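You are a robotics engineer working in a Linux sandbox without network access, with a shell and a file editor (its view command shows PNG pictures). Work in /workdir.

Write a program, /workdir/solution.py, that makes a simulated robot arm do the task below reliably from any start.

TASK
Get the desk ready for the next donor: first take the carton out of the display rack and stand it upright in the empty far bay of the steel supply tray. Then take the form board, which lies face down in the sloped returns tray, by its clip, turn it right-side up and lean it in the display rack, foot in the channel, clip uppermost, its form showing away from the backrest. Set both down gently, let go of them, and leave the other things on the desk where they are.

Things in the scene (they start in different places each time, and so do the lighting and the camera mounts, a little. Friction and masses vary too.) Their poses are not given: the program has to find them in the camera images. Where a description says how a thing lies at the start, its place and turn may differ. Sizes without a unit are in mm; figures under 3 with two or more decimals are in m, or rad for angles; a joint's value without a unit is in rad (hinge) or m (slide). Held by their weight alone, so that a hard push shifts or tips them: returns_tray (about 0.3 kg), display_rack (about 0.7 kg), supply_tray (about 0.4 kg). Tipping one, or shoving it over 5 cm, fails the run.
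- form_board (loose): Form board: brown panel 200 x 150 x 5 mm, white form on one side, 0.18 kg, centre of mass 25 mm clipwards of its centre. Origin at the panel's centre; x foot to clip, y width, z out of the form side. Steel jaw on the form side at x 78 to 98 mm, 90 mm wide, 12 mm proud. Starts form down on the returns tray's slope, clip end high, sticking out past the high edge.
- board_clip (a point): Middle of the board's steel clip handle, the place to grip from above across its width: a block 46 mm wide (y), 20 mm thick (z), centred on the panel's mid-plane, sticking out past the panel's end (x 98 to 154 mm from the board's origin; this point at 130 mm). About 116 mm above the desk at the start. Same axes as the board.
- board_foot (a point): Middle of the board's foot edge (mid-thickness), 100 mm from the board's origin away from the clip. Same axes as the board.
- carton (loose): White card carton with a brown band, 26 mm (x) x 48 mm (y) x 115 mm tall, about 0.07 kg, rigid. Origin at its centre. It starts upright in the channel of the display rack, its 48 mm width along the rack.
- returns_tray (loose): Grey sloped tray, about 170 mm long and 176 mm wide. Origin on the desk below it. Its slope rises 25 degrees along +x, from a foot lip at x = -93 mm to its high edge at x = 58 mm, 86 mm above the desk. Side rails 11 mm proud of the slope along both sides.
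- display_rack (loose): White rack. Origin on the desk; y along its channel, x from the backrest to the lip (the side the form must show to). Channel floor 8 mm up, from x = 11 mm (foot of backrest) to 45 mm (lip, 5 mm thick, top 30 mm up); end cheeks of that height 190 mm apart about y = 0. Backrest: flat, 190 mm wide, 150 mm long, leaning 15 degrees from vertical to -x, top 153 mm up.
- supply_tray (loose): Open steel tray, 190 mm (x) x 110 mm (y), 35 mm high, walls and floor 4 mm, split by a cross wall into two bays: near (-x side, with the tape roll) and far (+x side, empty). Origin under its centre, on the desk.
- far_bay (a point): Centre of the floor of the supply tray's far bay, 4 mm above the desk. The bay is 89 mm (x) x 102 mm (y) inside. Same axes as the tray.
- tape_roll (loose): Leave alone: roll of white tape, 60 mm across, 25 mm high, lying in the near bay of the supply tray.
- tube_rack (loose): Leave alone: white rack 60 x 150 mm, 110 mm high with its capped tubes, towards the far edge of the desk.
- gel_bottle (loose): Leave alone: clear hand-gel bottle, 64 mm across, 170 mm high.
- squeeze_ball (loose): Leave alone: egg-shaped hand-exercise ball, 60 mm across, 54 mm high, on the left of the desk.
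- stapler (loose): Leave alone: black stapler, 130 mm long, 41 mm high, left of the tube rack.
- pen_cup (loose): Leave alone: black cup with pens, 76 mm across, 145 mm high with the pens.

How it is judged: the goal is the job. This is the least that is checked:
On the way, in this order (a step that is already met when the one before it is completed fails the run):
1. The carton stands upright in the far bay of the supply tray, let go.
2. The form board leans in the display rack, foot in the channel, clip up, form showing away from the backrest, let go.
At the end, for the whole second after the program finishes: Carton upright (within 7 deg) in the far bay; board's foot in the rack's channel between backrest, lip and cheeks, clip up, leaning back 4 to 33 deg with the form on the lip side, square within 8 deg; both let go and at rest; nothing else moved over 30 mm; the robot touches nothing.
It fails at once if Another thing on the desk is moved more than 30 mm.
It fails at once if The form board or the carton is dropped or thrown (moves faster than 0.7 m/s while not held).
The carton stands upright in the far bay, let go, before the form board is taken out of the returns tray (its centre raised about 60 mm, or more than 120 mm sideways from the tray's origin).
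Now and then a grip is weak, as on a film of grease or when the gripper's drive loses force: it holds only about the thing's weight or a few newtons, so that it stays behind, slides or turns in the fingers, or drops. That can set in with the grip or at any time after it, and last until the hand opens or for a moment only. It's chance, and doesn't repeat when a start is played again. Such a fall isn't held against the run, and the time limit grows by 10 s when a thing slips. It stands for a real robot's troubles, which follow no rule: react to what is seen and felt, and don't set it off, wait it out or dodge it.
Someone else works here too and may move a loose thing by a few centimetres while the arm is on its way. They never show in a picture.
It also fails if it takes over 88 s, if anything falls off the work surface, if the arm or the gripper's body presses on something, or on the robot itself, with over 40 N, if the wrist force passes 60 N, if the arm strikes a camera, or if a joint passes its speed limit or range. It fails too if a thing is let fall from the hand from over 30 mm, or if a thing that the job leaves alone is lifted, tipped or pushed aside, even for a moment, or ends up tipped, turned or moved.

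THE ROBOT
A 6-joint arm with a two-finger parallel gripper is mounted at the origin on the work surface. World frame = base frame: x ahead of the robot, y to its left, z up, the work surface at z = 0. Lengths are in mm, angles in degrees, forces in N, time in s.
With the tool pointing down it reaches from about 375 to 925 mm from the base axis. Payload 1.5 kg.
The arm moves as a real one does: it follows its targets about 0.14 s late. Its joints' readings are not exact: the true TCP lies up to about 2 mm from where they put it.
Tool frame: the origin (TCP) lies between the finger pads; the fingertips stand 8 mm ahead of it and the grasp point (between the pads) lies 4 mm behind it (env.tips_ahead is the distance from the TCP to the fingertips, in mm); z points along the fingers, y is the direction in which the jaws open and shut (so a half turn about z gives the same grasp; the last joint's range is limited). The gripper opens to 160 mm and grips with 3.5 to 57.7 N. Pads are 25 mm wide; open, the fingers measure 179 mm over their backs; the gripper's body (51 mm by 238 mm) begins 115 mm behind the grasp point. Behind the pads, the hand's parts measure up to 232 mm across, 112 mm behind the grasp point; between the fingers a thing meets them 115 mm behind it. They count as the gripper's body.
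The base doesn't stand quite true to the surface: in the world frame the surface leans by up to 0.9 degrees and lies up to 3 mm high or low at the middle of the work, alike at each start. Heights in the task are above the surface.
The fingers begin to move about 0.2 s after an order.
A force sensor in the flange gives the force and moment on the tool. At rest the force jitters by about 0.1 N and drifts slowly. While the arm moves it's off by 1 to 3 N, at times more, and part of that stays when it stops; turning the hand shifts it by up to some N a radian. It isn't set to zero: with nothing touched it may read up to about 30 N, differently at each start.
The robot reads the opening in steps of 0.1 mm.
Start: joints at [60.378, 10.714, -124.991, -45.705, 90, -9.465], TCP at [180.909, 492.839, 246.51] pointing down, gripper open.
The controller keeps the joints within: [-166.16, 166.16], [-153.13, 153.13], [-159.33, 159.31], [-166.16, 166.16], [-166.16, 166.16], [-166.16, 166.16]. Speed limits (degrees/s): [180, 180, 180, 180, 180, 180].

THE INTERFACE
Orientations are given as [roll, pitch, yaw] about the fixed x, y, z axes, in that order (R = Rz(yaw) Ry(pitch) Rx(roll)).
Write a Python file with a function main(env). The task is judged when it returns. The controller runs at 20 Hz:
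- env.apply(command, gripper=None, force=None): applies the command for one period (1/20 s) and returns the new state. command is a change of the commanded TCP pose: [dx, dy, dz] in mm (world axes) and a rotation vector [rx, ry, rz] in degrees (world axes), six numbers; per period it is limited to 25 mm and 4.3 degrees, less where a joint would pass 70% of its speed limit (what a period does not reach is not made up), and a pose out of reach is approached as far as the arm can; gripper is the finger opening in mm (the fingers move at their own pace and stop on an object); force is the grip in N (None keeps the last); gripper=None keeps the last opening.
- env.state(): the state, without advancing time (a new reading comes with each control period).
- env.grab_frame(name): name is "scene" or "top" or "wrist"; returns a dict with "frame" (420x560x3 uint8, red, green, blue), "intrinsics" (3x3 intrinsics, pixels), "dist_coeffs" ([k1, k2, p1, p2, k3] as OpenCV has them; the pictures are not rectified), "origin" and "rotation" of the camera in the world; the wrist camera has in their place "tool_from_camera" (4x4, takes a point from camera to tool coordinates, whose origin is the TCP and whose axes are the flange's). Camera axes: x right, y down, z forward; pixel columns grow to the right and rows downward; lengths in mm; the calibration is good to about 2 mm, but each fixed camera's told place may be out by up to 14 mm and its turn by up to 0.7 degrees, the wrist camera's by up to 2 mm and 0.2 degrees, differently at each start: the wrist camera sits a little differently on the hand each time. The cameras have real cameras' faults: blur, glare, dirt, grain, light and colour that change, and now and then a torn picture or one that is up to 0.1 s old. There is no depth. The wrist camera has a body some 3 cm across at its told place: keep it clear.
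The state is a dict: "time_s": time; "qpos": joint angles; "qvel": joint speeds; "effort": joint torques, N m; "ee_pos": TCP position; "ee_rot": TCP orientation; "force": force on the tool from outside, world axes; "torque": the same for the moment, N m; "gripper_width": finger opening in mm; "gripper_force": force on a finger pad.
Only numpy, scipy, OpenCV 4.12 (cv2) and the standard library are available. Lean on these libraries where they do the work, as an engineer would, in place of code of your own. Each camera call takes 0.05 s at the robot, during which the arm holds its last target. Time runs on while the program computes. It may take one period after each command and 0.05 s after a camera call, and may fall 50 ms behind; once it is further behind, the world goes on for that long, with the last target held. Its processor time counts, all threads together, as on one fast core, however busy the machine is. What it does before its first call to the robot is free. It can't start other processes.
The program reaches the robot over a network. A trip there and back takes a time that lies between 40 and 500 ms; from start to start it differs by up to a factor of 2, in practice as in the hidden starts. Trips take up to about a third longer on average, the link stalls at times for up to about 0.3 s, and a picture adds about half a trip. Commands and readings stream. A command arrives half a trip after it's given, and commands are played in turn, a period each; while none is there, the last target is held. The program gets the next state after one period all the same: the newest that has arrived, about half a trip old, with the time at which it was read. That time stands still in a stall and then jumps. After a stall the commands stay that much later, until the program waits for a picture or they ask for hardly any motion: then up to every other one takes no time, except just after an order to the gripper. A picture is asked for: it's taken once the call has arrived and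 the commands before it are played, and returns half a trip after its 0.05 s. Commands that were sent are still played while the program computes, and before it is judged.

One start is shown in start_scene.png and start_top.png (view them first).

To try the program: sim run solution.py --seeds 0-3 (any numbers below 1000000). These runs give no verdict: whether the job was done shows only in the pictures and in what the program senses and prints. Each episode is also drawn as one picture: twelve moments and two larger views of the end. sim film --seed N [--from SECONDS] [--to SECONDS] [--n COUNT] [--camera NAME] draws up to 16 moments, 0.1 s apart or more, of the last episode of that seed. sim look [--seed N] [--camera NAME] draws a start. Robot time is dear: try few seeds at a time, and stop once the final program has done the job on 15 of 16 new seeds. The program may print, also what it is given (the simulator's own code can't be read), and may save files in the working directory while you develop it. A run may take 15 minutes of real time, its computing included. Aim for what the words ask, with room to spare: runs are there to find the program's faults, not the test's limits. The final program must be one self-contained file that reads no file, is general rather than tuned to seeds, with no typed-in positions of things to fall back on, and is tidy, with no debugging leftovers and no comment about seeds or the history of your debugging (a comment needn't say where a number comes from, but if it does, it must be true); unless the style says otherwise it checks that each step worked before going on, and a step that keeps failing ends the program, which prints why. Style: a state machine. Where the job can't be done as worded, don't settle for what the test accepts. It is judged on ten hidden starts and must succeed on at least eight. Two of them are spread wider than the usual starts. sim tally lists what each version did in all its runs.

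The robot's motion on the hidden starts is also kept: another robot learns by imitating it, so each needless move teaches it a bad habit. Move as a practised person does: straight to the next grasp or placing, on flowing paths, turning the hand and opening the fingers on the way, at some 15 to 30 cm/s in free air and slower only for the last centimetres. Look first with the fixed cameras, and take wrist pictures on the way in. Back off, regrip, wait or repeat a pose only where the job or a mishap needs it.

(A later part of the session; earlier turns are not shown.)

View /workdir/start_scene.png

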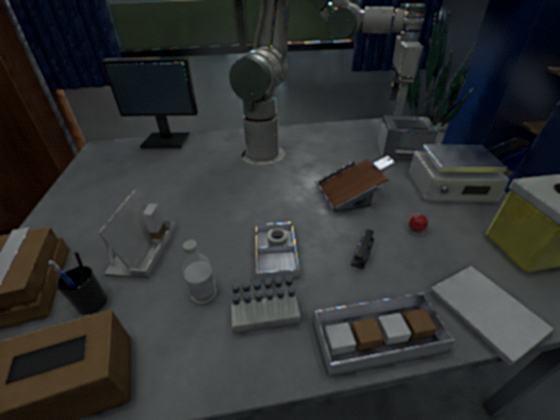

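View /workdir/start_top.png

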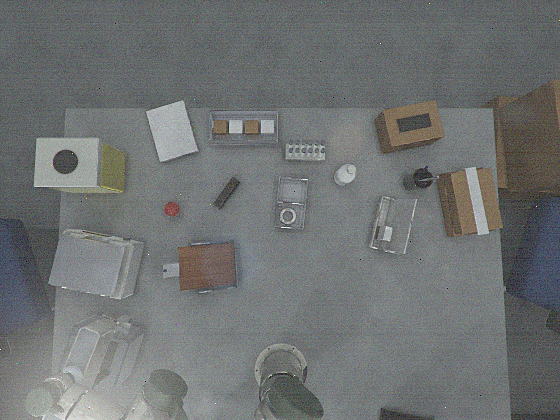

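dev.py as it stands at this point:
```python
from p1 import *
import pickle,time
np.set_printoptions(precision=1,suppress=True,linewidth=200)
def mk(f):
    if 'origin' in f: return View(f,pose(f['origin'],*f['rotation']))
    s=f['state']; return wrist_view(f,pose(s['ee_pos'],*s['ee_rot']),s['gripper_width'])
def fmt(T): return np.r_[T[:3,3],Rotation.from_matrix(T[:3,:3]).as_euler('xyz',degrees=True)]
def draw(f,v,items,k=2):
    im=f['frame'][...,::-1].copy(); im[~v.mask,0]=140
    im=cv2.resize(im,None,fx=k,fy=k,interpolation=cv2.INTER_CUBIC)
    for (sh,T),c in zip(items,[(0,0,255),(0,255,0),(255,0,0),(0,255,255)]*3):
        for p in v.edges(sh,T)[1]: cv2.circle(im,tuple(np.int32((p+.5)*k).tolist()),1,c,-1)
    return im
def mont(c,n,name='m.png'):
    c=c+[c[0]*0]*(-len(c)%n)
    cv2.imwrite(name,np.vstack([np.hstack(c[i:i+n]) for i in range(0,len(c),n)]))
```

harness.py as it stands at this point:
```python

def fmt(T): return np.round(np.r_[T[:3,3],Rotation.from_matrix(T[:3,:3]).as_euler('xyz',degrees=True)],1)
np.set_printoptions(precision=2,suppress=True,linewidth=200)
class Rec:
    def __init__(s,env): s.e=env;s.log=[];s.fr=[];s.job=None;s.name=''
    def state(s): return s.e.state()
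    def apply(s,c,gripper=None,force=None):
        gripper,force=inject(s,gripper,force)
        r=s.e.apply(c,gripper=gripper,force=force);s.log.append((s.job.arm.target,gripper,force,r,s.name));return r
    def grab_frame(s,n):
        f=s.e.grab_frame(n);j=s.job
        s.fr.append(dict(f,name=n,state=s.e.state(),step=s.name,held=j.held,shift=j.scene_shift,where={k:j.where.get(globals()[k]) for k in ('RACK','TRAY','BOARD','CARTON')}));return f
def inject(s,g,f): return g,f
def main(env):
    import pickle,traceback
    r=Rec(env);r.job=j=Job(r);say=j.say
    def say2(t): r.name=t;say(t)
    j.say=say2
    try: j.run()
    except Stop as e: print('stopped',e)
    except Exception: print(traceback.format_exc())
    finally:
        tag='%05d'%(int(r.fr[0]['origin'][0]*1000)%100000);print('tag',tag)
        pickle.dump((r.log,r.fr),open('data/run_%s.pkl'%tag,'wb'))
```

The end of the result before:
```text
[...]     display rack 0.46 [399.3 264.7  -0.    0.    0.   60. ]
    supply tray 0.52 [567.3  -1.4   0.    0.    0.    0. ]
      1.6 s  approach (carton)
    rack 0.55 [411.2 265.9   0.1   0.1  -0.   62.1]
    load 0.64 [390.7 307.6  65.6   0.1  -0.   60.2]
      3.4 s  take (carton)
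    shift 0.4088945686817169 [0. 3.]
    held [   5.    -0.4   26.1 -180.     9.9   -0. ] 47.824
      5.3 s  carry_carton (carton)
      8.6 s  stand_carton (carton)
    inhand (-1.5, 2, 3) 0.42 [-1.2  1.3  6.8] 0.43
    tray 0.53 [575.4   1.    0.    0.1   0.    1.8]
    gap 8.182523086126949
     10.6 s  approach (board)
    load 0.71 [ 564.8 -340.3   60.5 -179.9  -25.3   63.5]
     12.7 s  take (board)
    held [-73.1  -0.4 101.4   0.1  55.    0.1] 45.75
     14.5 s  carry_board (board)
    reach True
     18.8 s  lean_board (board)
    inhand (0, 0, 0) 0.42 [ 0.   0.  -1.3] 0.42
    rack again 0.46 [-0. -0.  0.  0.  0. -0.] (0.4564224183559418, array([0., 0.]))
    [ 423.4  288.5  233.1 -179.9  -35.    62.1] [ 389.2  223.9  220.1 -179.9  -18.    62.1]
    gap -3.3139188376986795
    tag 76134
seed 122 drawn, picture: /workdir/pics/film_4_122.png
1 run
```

```bash
cd /workdir; cat > show.py <<'E'
from dev import *
import sys,p1
log,fr=pickle.load(open('data/run_%s.pkl'%sys.argv[1],'rb'))
c=[]
for i,f in enumerate(fr):
    if i<2: continue
    v=mk(f);n=next((g for g in fr[i+1:] if g['state']['time_s']>f['state']['time_s']+.6),fr[-1]);s=f['state']
    if f['name']=='scene' and n['shift'] is not None: v.K[:2,2]+=n['shift']
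    it=[(getattr(p1,k),T) for k,T in n['where'].items() if T is not None]
    if f['step'].startswith(('stand','lean')): it=it[:2]+[(CARTON if 'carton' in f['step'] else BOARD,pose(s['ee_pos'],*s['ee_rot'])@n['held'])]
    m=v.mask;im=cv2.resize(f['frame'][...,::-1],None,fx=1.5,fy=1.5,interpolation=cv2.INTER_CUBIC)
    for (sh,T),col in zip(it,[(0,0,255),(0,255,255),(0,255,0),(255,0,255)]):
        for p in v.edges(sh,T)[1]: cv2.circle(im,tuple(np.int32((p+.5)*1.5).tolist()),1,col,-1)
    cv2.putText(im,'%d %.1f %s'%(i,s['time_s'],f['step']),(5,20),0,.6,(0,255,255),2);c.append(im)
if len(sys.argv)>2: c=[c[int(a)-2] for a in sys.argv[2:]]
mont(c,2 if len(c)<=4 else 3)
E
cat > lg.py <<'E'
from dev import *
import sys
log,fr=pickle.load(open('data/run_%s.pkl'%sys.argv[1],'rb'))
a=list(map(float,sys.argv[2:]))
for T,g,f,s,n in log:
    if any(x<=s['time_s']<=y for x,y in zip(a[::2],a[1::2])): print('%.2f'%s['time_s'],n[:8],'%.1f'%T[2,3],s['ee_pos']-T[:3,3],s['force'],(s['torque']*100).round(),'%.1f %.1f'%(s['gripper_width'],s['gripper_force']),'' if g is None else g)
E
python3 show.py 76134; python3 lg.py 76134 8.5 11 19.3 30
```

View /workdir/m.png

View /workdir/pics/film_4_122.png

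```text
8.50 carry_ca 188.1 [-0.2  0.8  0.9] [-1.4  4.1 -2.1] [30.  2.  2.] 47.8 20.0 
8.55 carry_ca 188.1 [0.4 0.6 1.3] [-0.9  4.3 -2.1] [28.  1.  1.] 47.8 20.0 
8.97 stand_ca 187.7 [-0.  -0.   0.7] [-0.7  3.8 -2. ] [29.  1.  2.] 47.8 20.0 
9.02 stand_ca 186.6 [-0.4 -0.2  1.8] [-0.7  4.  -2. ] [28.  2.  3.] 47.8 20.0 
9.07 stand_ca 184.3 [-1.1 -0.5  4. ] [-0.5  3.7 -1.8] [28.  3.  1.] 47.8 20.0 
9.12 stand_ca 180.8 [-1.9 -1.   7.3] [-0.7  4.  -1.6] [29.  3.  2.] 47.8 20.0 
9.18 stand_ca 176.2 [-2.6 -1.6 11.3] [-0.6  3.9 -1.3] [29.  4.  2.] 47.8 20.0 
9.22 stand_ca 170.4 [-3.  -2.1 15.7] [-0.5  4.2 -0.8] [28.  3.  2.] 47.8 20.0 
9.26 stand_ca 163.3 [-3.7 -2.7 21.1] [-0.5  3.8 -0.3] [28.  4.  2.] 47.8 20.0 
9.32 stand_ca 155.4 [-3.5 -3.1 24.4] [-0.6  3.6 -1.3] [25.  5.  0.] 47.8 20.0 
9.38 stand_ca 147.1 [-2.9 -2.9 28.1] [-1.6  3.6  0.1] [26.  1.  2.] 47.8 20.0 
9.43 stand_ca 138.8 [-2.1 -2.4 30.2] [-1.1  4.4 -1.5] [28.  1.  2.] 47.8 20.0 
9.47 stand_ca 130.8 [-1.4 -1.9 30.7] [-0.9  4.  -0.7] [29.  1.  2.] 47.8 20.0 
9.52 stand_ca 123.6 [-0.9 -1.5 31.1] [-1.7  5.1 -1.7] [28.  2.  1.] 47.8 20.0 
9.57 stand_ca 117.3 [-0.4 -1.1 27.5] [ 0.2  4.2 -3.2] [30.  1.  2.] 47.8 20.0 
9.62 stand_ca 111.9 [-0.3 -0.9 25.8] [ 0.   4.8 -3. ] [30.  1.  2.] 47.8 20.0 
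9.68 stand_ca 107.5 [-0.5 -0.8 20.8] [-0.5  3.1 -1.4] [29.  2.  1.] 47.8 20.0 
9.72 stand_ca 103.9 [-0.7 -0.8 17.1] [-0.1  4.3 -2.4] [30.  3.  2.] 47.8 20.0 
9.78 stand_ca 101.1 [-0.9 -0.8 13.5] [-0.2  4.3 -2.5] [30.  3.  1.] 47.8 20.0 
9.82 stand_ca 98.8 [-1.  -0.7 11.5] [-0.6  4.4 -1.7] [30.  5.  1.] 47.8 20.0 
9.87 stand_ca 96.7 [-0.8 -0.7  9.8] [-0.7  4.6 -1.1] [29.  3.  2.] 47.8 20.0 
9.93 stand_ca 94.7 [-0.3 -0.5  8.4] [-1.1  4.5 -2.2] [30.  3.  1.] 47.8 20.0 
9.97 stand_ca 92.9 [ 0.  -0.4  7.9] [-0.4  3.9 -2. ] [30.  3.  1.] 47.8 20.0 
10.03 stand_ca 91.4 [ 0.3 -0.3  7.6] [-0.6  4.  -1.6] [29.  3.  2.] 47.8 20.0 
10.07 stand_ca 90.1 [ 0.5 -0.2  7. ] [-0.2  4.2 -1.3] [29.  2.  2.] 47.8 20.0 
10.12 stand_ca 89.2 [ 1.2 -0.7  7.1] [-4.4  4.8  9.9] [ -0. 113. -11.] 47.8 20.0 
10.17 stand_ca 96.3 [ 2.6 -0.7  0. ] [-3.5  4.7 12. ] [ -1. 123. -10.] 47.8 20.0 
10.22 stand_ca 96.3 [ 3.9 -1.1 -0. ] [-4.9  4.9 16.8] [-16. 155. -15.] 47.8 20.0 78
10.28 stand_ca 96.3 [ 4.5 -1.3 -0.2] [-4.   4.4 20.1] [-29. 138. -16.] 47.8 20.1 
10.32 stand_ca 96.3 [ 3.8 -0.8 -0.1] [0.9 3.5 3.2] [  3. -49.   9.] 47.8 20.0 
10.38 stand_ca 96.3 [ 2.  -0.4 -0.1] [-0.8  3.6 -0.2] [ 15. -10.   2.] 47.8 20.0 
10.43 stand_ca 96.3 [1.1 0.2 0. ] [-0.7  4.  -2.1] [32.  3.  1.] 47.8 20.0 
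10.47 stand_ca 96.3 [ 0.7 -0.   0.1] [-0.7  3.8 -1.5] [22.  4.  1.] 50.1 0.0 
10.53 stand_ca 96.3 [ 0.7 -0.1  0.2] [-0.3  3.7 -1.3] [22.  2.  2.] 57.5 0.0 
10.57 stand_ca 96.3 [0.5 0.1 0.1] [-0.3  4.4 -1.3] [26.  2.  2.] 66.6 0.0 
10.62 approach 96.9 [ 0.3  0.1 -0.8] [-0.4  4.4 -1.2] [28.  3.  1.] 73.2 0.0 
10.68 approach 98.9 [ 0.1 -0.1 -2.9] [-0.7  4.  -1.4] [25.  4.  1.] 76.6 0.0 
10.72 approach 102.9 [ 0.   0.  -6.9] [-0.7  4.2 -1.4] [25.  2.  1.] 77.5 0.0 
10.77 approach 108.9 [ -0.1   0.1 -12.8] [-0.5  4.4 -1.5] [26.  2.  2.] 77.8 0.0 
10.82 approach 116.9 [ -0.7   0.  -20.1] [-0.   4.  -1.9] [26.  2.  1.] 78.0 0.0 
10.88 approach 126.9 [ -1.3   0.1 -28.3] [-0.3  4.4 -2.5] [26.  2.  1.] 78.0 0.0 
10.93 approach 138.9 [ -2.    0.2 -36.6] [-0.6  4.7 -2.6] [28.  3.  2.] 78.0 0.0 
10.96 approach 151.9 [ -2.4   0.6 -46. ] [-0.7  3.8 -3.2] [28.  4.  1.] 78.0 0.0 
19.47 lean_boa 414.7 [-0.  -0.1  0.3] [-0.5  3.1 -2.1] [-84.  46.   3.] 45.8 49.9 
19.52 lean_boa 413.5 [-0.  -0.1  1.6] [-0.3  3.2 -2.1] [-85.  47.   3.] 45.8 49.9 
19.56 lean_boa 411.0 [ 0. -0.  4.] [-0.6  3.  -2.4] [-86.  47.   3.] 45.8 49.9 
19.59 lean_boa 407.4 [ 0.1 -0.   7.7] [-0.4  3.1 -2.3] [-86.  48.   3.] 45.8 49.9 
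19.59 lean_boa 402.5 [ 0.1 -0.  12.6] [-0.4  3.1 -2.3] [-86.  48.   3.] 45.8 49.9 
19.59 lean_boa 396.5 [ 0.1 -0.  18.6] [-0.4  3.1 -2.3] [-86.  48.   3.] 45.8 49.9 
19.76 lean_boa 389.2 [ 0.9  0.3 23.2] [-0.1  3.9 -0.1] [-76.  41.   3.] 45.8 49.9 
19.82 lean_boa 381.1 [ 0.  -0.1 26.7] [-0.3  2.7 -3.1] [-98.  55.   2.] 45.8 49.9 
19.87 lean_boa 372.6 [-0.1  0.2 33.6] [-1.3  3.7 -2.1] [-83.  54.   7.] 45.8 49.9 
19.91 lean_boa 364.1 [ 0.7  0.4 40.9] [-0.8  3.2 -0.1] [-74.  40.   3.] 45.8 49.9 
19.97 lean_boa 355.6 [ 1.2  0.4 44.5] [-0.6  4.  -0.3] [-76.  41.   2.] 45.8 49.9 
20.02 lean_boa 347.1 [ 1.2  0.4 46. ] [-0.8  2.5 -1. ] [-81.  46.   3.] 45.8 49.9 
20.07 lean_boa 338.6 [ 1.   0.3 46.3] [-0.1  3.1 -1.1] [-84.  47.   3.] 45.8 49.9 
20.12 lean_boa 330.1 [ 0.9  0.3 46.2] [-0.1  3.4 -3.7] [-84.  48.   3.] 45.8 49.9 
20.17 lean_boa 321.6 [ 0.9  0.2 46. ] [-0.9  3.4 -2.9] [-85.  48.   2.] 45.8 49.9 
20.22 lean_boa 313.1 [ 1.   0.3 45.9] [-1.2  3.6 -1.7] [-84.  48.   4.] 45.8 49.9 
20.27 lean_boa 304.6 [ 1.2  0.3 45.9] [-0.6  4.1 -1.6] [-85.  48.   3.] 45.8 49.9 
20.32 lean_boa 296.1 [ 1.3  0.3 45.9] [-1.2  3.1 -2.3] [-85.  48.   3.] 45.8 49.9 
20.37 lean_boa 287.6 [ 1.5  0.4 46. ] [-2.4  3.3 -2.5] [-84.  47.   3.] 45.8 49.9 
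20.42 lean_boa 279.4 [ 1.6  0.4 45.7] [-1.8  3.  -2.9] [-85.  49.   3.] 45.8 49.9 
20.47 lean_boa 271.7 [ 1.8  0.4 44.8] [-1.   2.8 -2.8] [-84.  48.   4.] 45.8 49.9 
20.50 lean_boa 265.0 [ 1.9  0.4 45.9] [-1.2  2.8 -1.8] [-84.  47.   2.] 45.8 49.9 
20.57 lean_boa 259.2 [ 2.2  0.5 40.4] [-0.5  3.9 -2.9] [-84.  48.   3.] 45.8 49.9 
20.62 lean_boa 254.3 [ 2.3  0.5 36.7] [-0.3  3.9 -1. ] [-85.  47.   2.] 45.8 49.9 
20.67 lean_boa 250.3 [ 2.4  0.5 32.2] [-1.4  4.  -3.4] [-86.  47.   3.] 45.8 49.9 
20.72 lean_boa 247.3 [ 2.4  0.4 27.2] [ 0.2  3.4 -3.7] [-87.  48.   2.] 45.8 49.9 
20.77 lean_boa 244.8 [ 2.4  0.4 22.3] [ 0.4  3.  -3. ] [-88.  48.   3.] 45.8 49.9 
20.82 lean_boa 242.7 [ 2.4  0.4 18. ] [ 0.7  3.2 -3.1] [-88.  49.   3.] 45.8 49.9 
20.86 lean_boa 240.6 [ 2.4  0.4 15.5] [ 0.   2.6 -3.2] [-88.  48.   3.] 45.8 49.9 
20.91 lean_boa 238.7 [ 2.4  0.4 12.8] [-1.   2.5 -2.5] [-88.  49.   3.] 45.8 49.9 
20.97 lean_boa 237.0 [ 2.4  0.4 10.3] [-1.4  3.1 -2.8] [-87.  48.   3.] 45.8 49.9 
21.02 lean_boa 235.7 [2.5 0.5 9.1] [-1.3  2.9 -2.4] [-86.  48.   2.] 45.8 49.9 
21.06 lean_boa 234.6 [2.7 0.5 8.5] [-1.5  3.2 -1.9] [-86.  47.   3.] 45.8 49.9 
21.12 lean_boa 233.8 [2.7 0.5 7. ] [-1.   3.2 -1.6] [-84.  45.   1.] 45.8 49.9 
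21.17 lean_boa 233.3 [2.3 0.4 5.7] [-1.2  4.1 -2.1] [-86.  46.   3.] 45.8 49.9 
21.22 lean_boa 233.1 [1.8 0.4 4.3] [-0.6  3.6 -2.3] [-85.  48.   3.] 45.8 49.9 
21.27 lean_boa 233.1 [1.4 0.3 3. ] [-0.4  3.2 -2.4] [-87.  48.   3.] 45.8 49.9 
21.31 lean_boa 232.9 [1.1 0.2 2.3] [-0.5  3.5 -2.3] [-85.  48.   3.] 45.8 49.9 
21.37 lean_boa 232.5 [0.8 0.2 1.7] [-0.3  3.6 -2.4] [-86.  47.   3.] 45.8 49.9 
21.41 lean_boa 231.9 [0.7 0.1 1.9] [-0.3  3.8 -2.3] [-86.  47.   2.] 45.8 49.9 
21.46 lean_boa 231.3 [0.6 0.1 2.2] [-0.4  3.6 -2.2] [-86.  48.   2.] 45.8 49.9 
21.52 lean_boa 230.7 [0.5 0.1 2.8] [-0.5  3.3 -2.1] [-86.  47.   2.] 45.8 49.9 
21.57 lean_boa 230.1 [0.5 0.2 3.4] [-0.6  3.6 -1.9] [-84.  46.   3.] 45.8 49.9 
21.62 lean_boa 229.5 [0.5 0.2 3.8] [-0.6  3.8 -1.8] [-83.  47.   2.] 45.8 49.9 
21.67 lean_boa 228.9 [0.4 0.1 3.8] [-0.2  3.4 -1.6] [-84.  47.   3.] 45.8 49.9 
21.72 lean_boa 228.3 [0.3 0.1 3.7] [-0.6  3.5 -2.1] [-85.  48.   3.] 45.8 49.9 
21.77 lean_boa 227.7 [0.2 0.1 3.5] [-0.5  3.5 -2.1] [-85.  47.   2.] 45.8 49.9 
21.82 lean_boa 227.1 [0.2 0.1 3.4] [-0.4  4.  -2. ] [-85.  47.   3.] 45.8 49.9 
21.87 lean_boa 226.5 [0.1 0.2 3.4] [-1.3  3.9 -1.4] [-77.  41.  10.] 45.8 49.9 
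21.91 lean_boa 225.9 [0.3 0.3 3.9] [-1.5  4.   0.2] [-67.  38.   7.] 45.8 49.9 
21.95 lean_boa 225.3 [0.5 0.5 4.5] [-2.2  3.6  1.9] [-56.  31.   9.] 45.8 49.9 
22.02 lean_boa 229.8 [ 0.8  0.8 -0. ] [-2.4  3.   5.1] [-34.  28.  13.] 45.8 49.9 
22.06 lean_boa 229.8 [ 0.9  1.  -0. ] [-2.4  2.5  7.9] [-19.  36.  16.] 45.8 49.9 0
22.12 lean_boa 229.7 [ 1.1  1.5 -0. ] [-3.2  2.1 10.5] [-7. 52. 20.] 45.8 49.9 
22.17 lean_boa 229.6 [1.7 2.4 0. ] [-0.8  3.1  8.8] [ 41. -41.   2.] 46.0 6.0 
22.22 lean_boa 229.3 [2.3 3.6 0.2] [-0.   3.9  7.6] [ 36. -34.   4.] 46.0 6.0 
22.27 lean_boa 229.0 [2.6 4.7 0.6] [-0.1  3.7  2.3] [-35.  -8.  -4.] 46.0 6.0 
22.32 lean_boa 228.4 [3.7 6.7 1.1] [-0.6  4.   0.5] [-53.   7.   4.] 46.0 6.0 
22.36 lean_boa 227.8 [5.1 9.6 1.7] [-0.3  4.   0.4] [-55.   4.   1.] 46.1 6.0 
22.42 lean_boa 227.0 [ 6.8 12.9  2.5] [0.1 4.  1.4] [-38.  -3.   4.] 46.1 6.0 
22.47 lean_boa 226.2 [ 8.5 16.3  3.3] [-0.1  3.7  3. ] [-17. -13.   2.] 46.1 6.0 
22.52 lean_boa 225.3 [10.  19.2  4. ] [0.2 3.8 4.1] [ -6. -22.   0.] 46.1 6.0 
22.57 lean_boa 224.4 [11.2 21.5  4.7] [0.8 3.8 4.8] [  0. -27.  -1.] 46.1 6.0 
22.62 lean_boa 223.5 [12.  23.2  5.3] [0.5 4.6 5.9] [  8. -27.  -0.] 46.1 6.0 
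22.66 lean_boa 222.6 [12.9 24.9  5.8] [-0.4  4.   5.6] [ 10. -25.   1.] 46.1 6.0 
22.72 lean_boa 221.8 [12.8 24.8  6. ] [-0.4  4.6  4.9] [  7. -19.   3.] 46.1 6.0 
22.77 lean_boa 220.9 [12.8 25.   6.2] [0.9 3.8 5.1] [  1. -15.   5.] 46.0 6.0 
22.81 lean_boa 220.0 [13.  25.6  6.3] [1.  3.6 4.6] [ -4. -17.   1.] 46.0 6.0 
22.86 lean_boa 219.2 [12.5 25.   6.2] [1.4 4.  4.2] [-14. -23.  -3.] 46.0 6.0 
22.92 lean_boa 218.5 [11.3 23.1  5.6] [0.8 3.5 3.6] [-24. -20.  -4.] 46.0 6.0 
22.97 lean_boa 217.9 [10.2 21.4  5. ] [0.3 3.7 3.3] [-30. -15.  -5.] 46.0 6.0 
23.01 lean_boa 217.5 [ 9.2 19.8  4.4] [0.2 3.5 3.3] [-37. -12.  -5.] 46.1 6.0 
23.07 lean_boa 217.1 [ 6.9 16.3  3.3] [ 0.9  3.9 -1.2] [-43.  -9.  -5.] 46.1 6.0 
23.12 lean_boa 216.9 [ 4.9 13.3  2.4] [-0.4  3.3 -1. ] [-42.  -0.   1.] 46.1 6.0 
23.17 lean_boa 216.8 [ 2.9 10.2  1.7] [-0.6  2.7 -0.5] [-39.   6.   3.] 46.0 6.0 
23.22 lean_boa 216.8 [1.3 7.3 1.1] [-0.6  2.9 -1.5] [-37.  10.   3.] 46.0 6.0 
23.26 lean_boa 216.8 [0.1 5.3 0.8] [-1.   3.5 -1.9] [-34.  10.   4.] 46.0 6.0 76
23.32 lean_boa 216.8 [-1.   3.6  0.6] [-0.3  5.5 -1.5] [-7.  4.  3.] 46.0 6.0 
23.37 lean_boa 216.8 [-1.6  2.2  0.3] [-0.7  4.7 -1.7] [-7. 13.  6.] 46.0 6.0 
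23.42 lean_boa 216.8 [-1.6  1.5  0.2] [-0.4  5.  -1.1] [ 0. 12.  7.] 46.0 6.0 
23.47 lean_boa 216.8 [-1.4  1.1 -0.1] [-0.   4.8 -1.3] [2. 9. 6.] 46.0 6.0 
23.52 lean_boa 216.8 [-1.2  0.8 -0.3] [-0.2  5.  -1.2] [-1.  9.  5.] 46.0 6.0 
23.57 lean_boa 216.8 [-1.   0.3 -0.5] [-0.8  4.  -1.2] [-28.  25.   5.] 46.7 0.2 
23.62 lean_boa 216.8 [-0.9 -0.3 -0.7] [-0.7  3.4 -1.4] [-39.  20.   2.] 52.8 0.0 
23.66 lean_boa 216.8 [-0.8 -0.2 -0.6] [-0.7  4.1 -1. ] [-33.  21.   3.] 60.0 0.0 
23.72 lean_boa 217.2 [-0.5 -0.2 -0.9] [-0.6  3.9 -0.9] [-32.  20.   3.] 70.3 0.0 
23.77 lean_boa 218.4 [-0.4 -0.3 -2.1] [-0.7  3.7 -1.2] [-35.  22.   2.] 74.1 0.0 
23.82 lean_boa 220.9 [-0.3 -0.3 -4.4] [-0.9  3.5 -0.9] [-34.  21.   3.] 75.3 0.0 
23.87 lean_boa 224.5 [-0.2 -0.2 -8. ] [-0.7  3.4 -1. ] [-35.  21.   3.] 75.8 0.0 
23.92 lean_boa 229.4 [ -0.3  -0.2 -12.9] [-0.9  3.6 -1. ] [-33.  21.   3.] 75.9 0.0 
23.97 lean_boa 235.4 [ -0.5  -0.3 -19. ] [-0.5  3.6 -1.3] [-36.  20.   3.] 76.0 0.0 
24.02 lean_boa 242.7 [ -0.9  -0.4 -25.6] [-0.8  2.9 -1.9] [-36.  23.   3.] 76.0 0.0 
24.07 lean_boa 250.8 [ -1.1  -0.4 -31.8] [-1.   3.3 -2.5] [-37.  22.   2.] 76.0 0.0 
24.12 lean_boa 259.0 [ -1.1  -0.4 -36.7] [-0.9  4.  -2.3] [-36.  23.   2.] 76.0 0.0 
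24.17 lean_boa 266.5 [ -1.2  -0.5 -39.8] [-1.1  3.  -1.9] [-36.  21.   3.] 76.0 0.0 
24.22 lean_boa 272.8 [ -1.3  -0.5 -40.6] [-1.2  4.1 -1.6] [-36.  22.   3.] 76.0 0.0 
24.27 lean_boa 278.0 [ -1.3  -0.4 -38.9] [ 0.8  3.8 -1.7] [-37.  22.   3.] 76.0 0.0 
24.31 lean_boa 281.9 [ -1.1  -0.4 -36.3] [ 0.3  3.9 -1.9] [-35.  23.   2.] 76.0 0.0 
24.37 lean_boa 284.6 [ -0.7  -0.2 -29.2] [ 0.3  2.6 -2. ] [-36.  21.   2.] 76.0 0.0 
24.40 lean_boa 286.1 [ -0.4  -0.1 -25.1] [-0.1  2.9 -0.1] [-33.  20.   3.] 76.0 0.0 
24.47 lean_boa 286.7 [ -0.1  -0.  -15.9] [-0.9  4.  -0.3] [-33.  21.   2.] 76.0 0.0 
24.52 lean_boa 286.8 [  0.   -0.  -10.1] [-0.4  5.1 -0.6] [-33.  21.   3.] 76.0 0.0 
24.57 lean_boa 286.8 [-0.  -0.1 -5.7] [-0.1  4.  -0.7] [-33.  22.   2.] 76.0 0.0 
24.62 lean_boa 286.8 [-0.2 -0.1 -2.6] [-0.2  4.  -1.4] [-34.  21.   3.] 76.0 0.0 
24.67 lean_boa 286.8 [-0.3 -0.1 -0.7] [-0.3  4.5 -0.4] [-32.  22.   3.] 76.0 0.0 
24.72 lean_boa 286.8 [-0.4 -0.1 -0.1] [-0.2  3.7 -0.9] [-34.  21.   3.] 76.0 0.0 
24.77 lean_boa 286.8 [-0.6 -0.2 -0.4] [-0.3  3.7 -1.4] [-35.  21.   3.] 76.0 0.0 
24.82 lean_boa 286.8 [-0.8 -0.3 -0.8] [-0.4  3.8 -1.7] [-35.  22.   3.] 76.0 0.0
```

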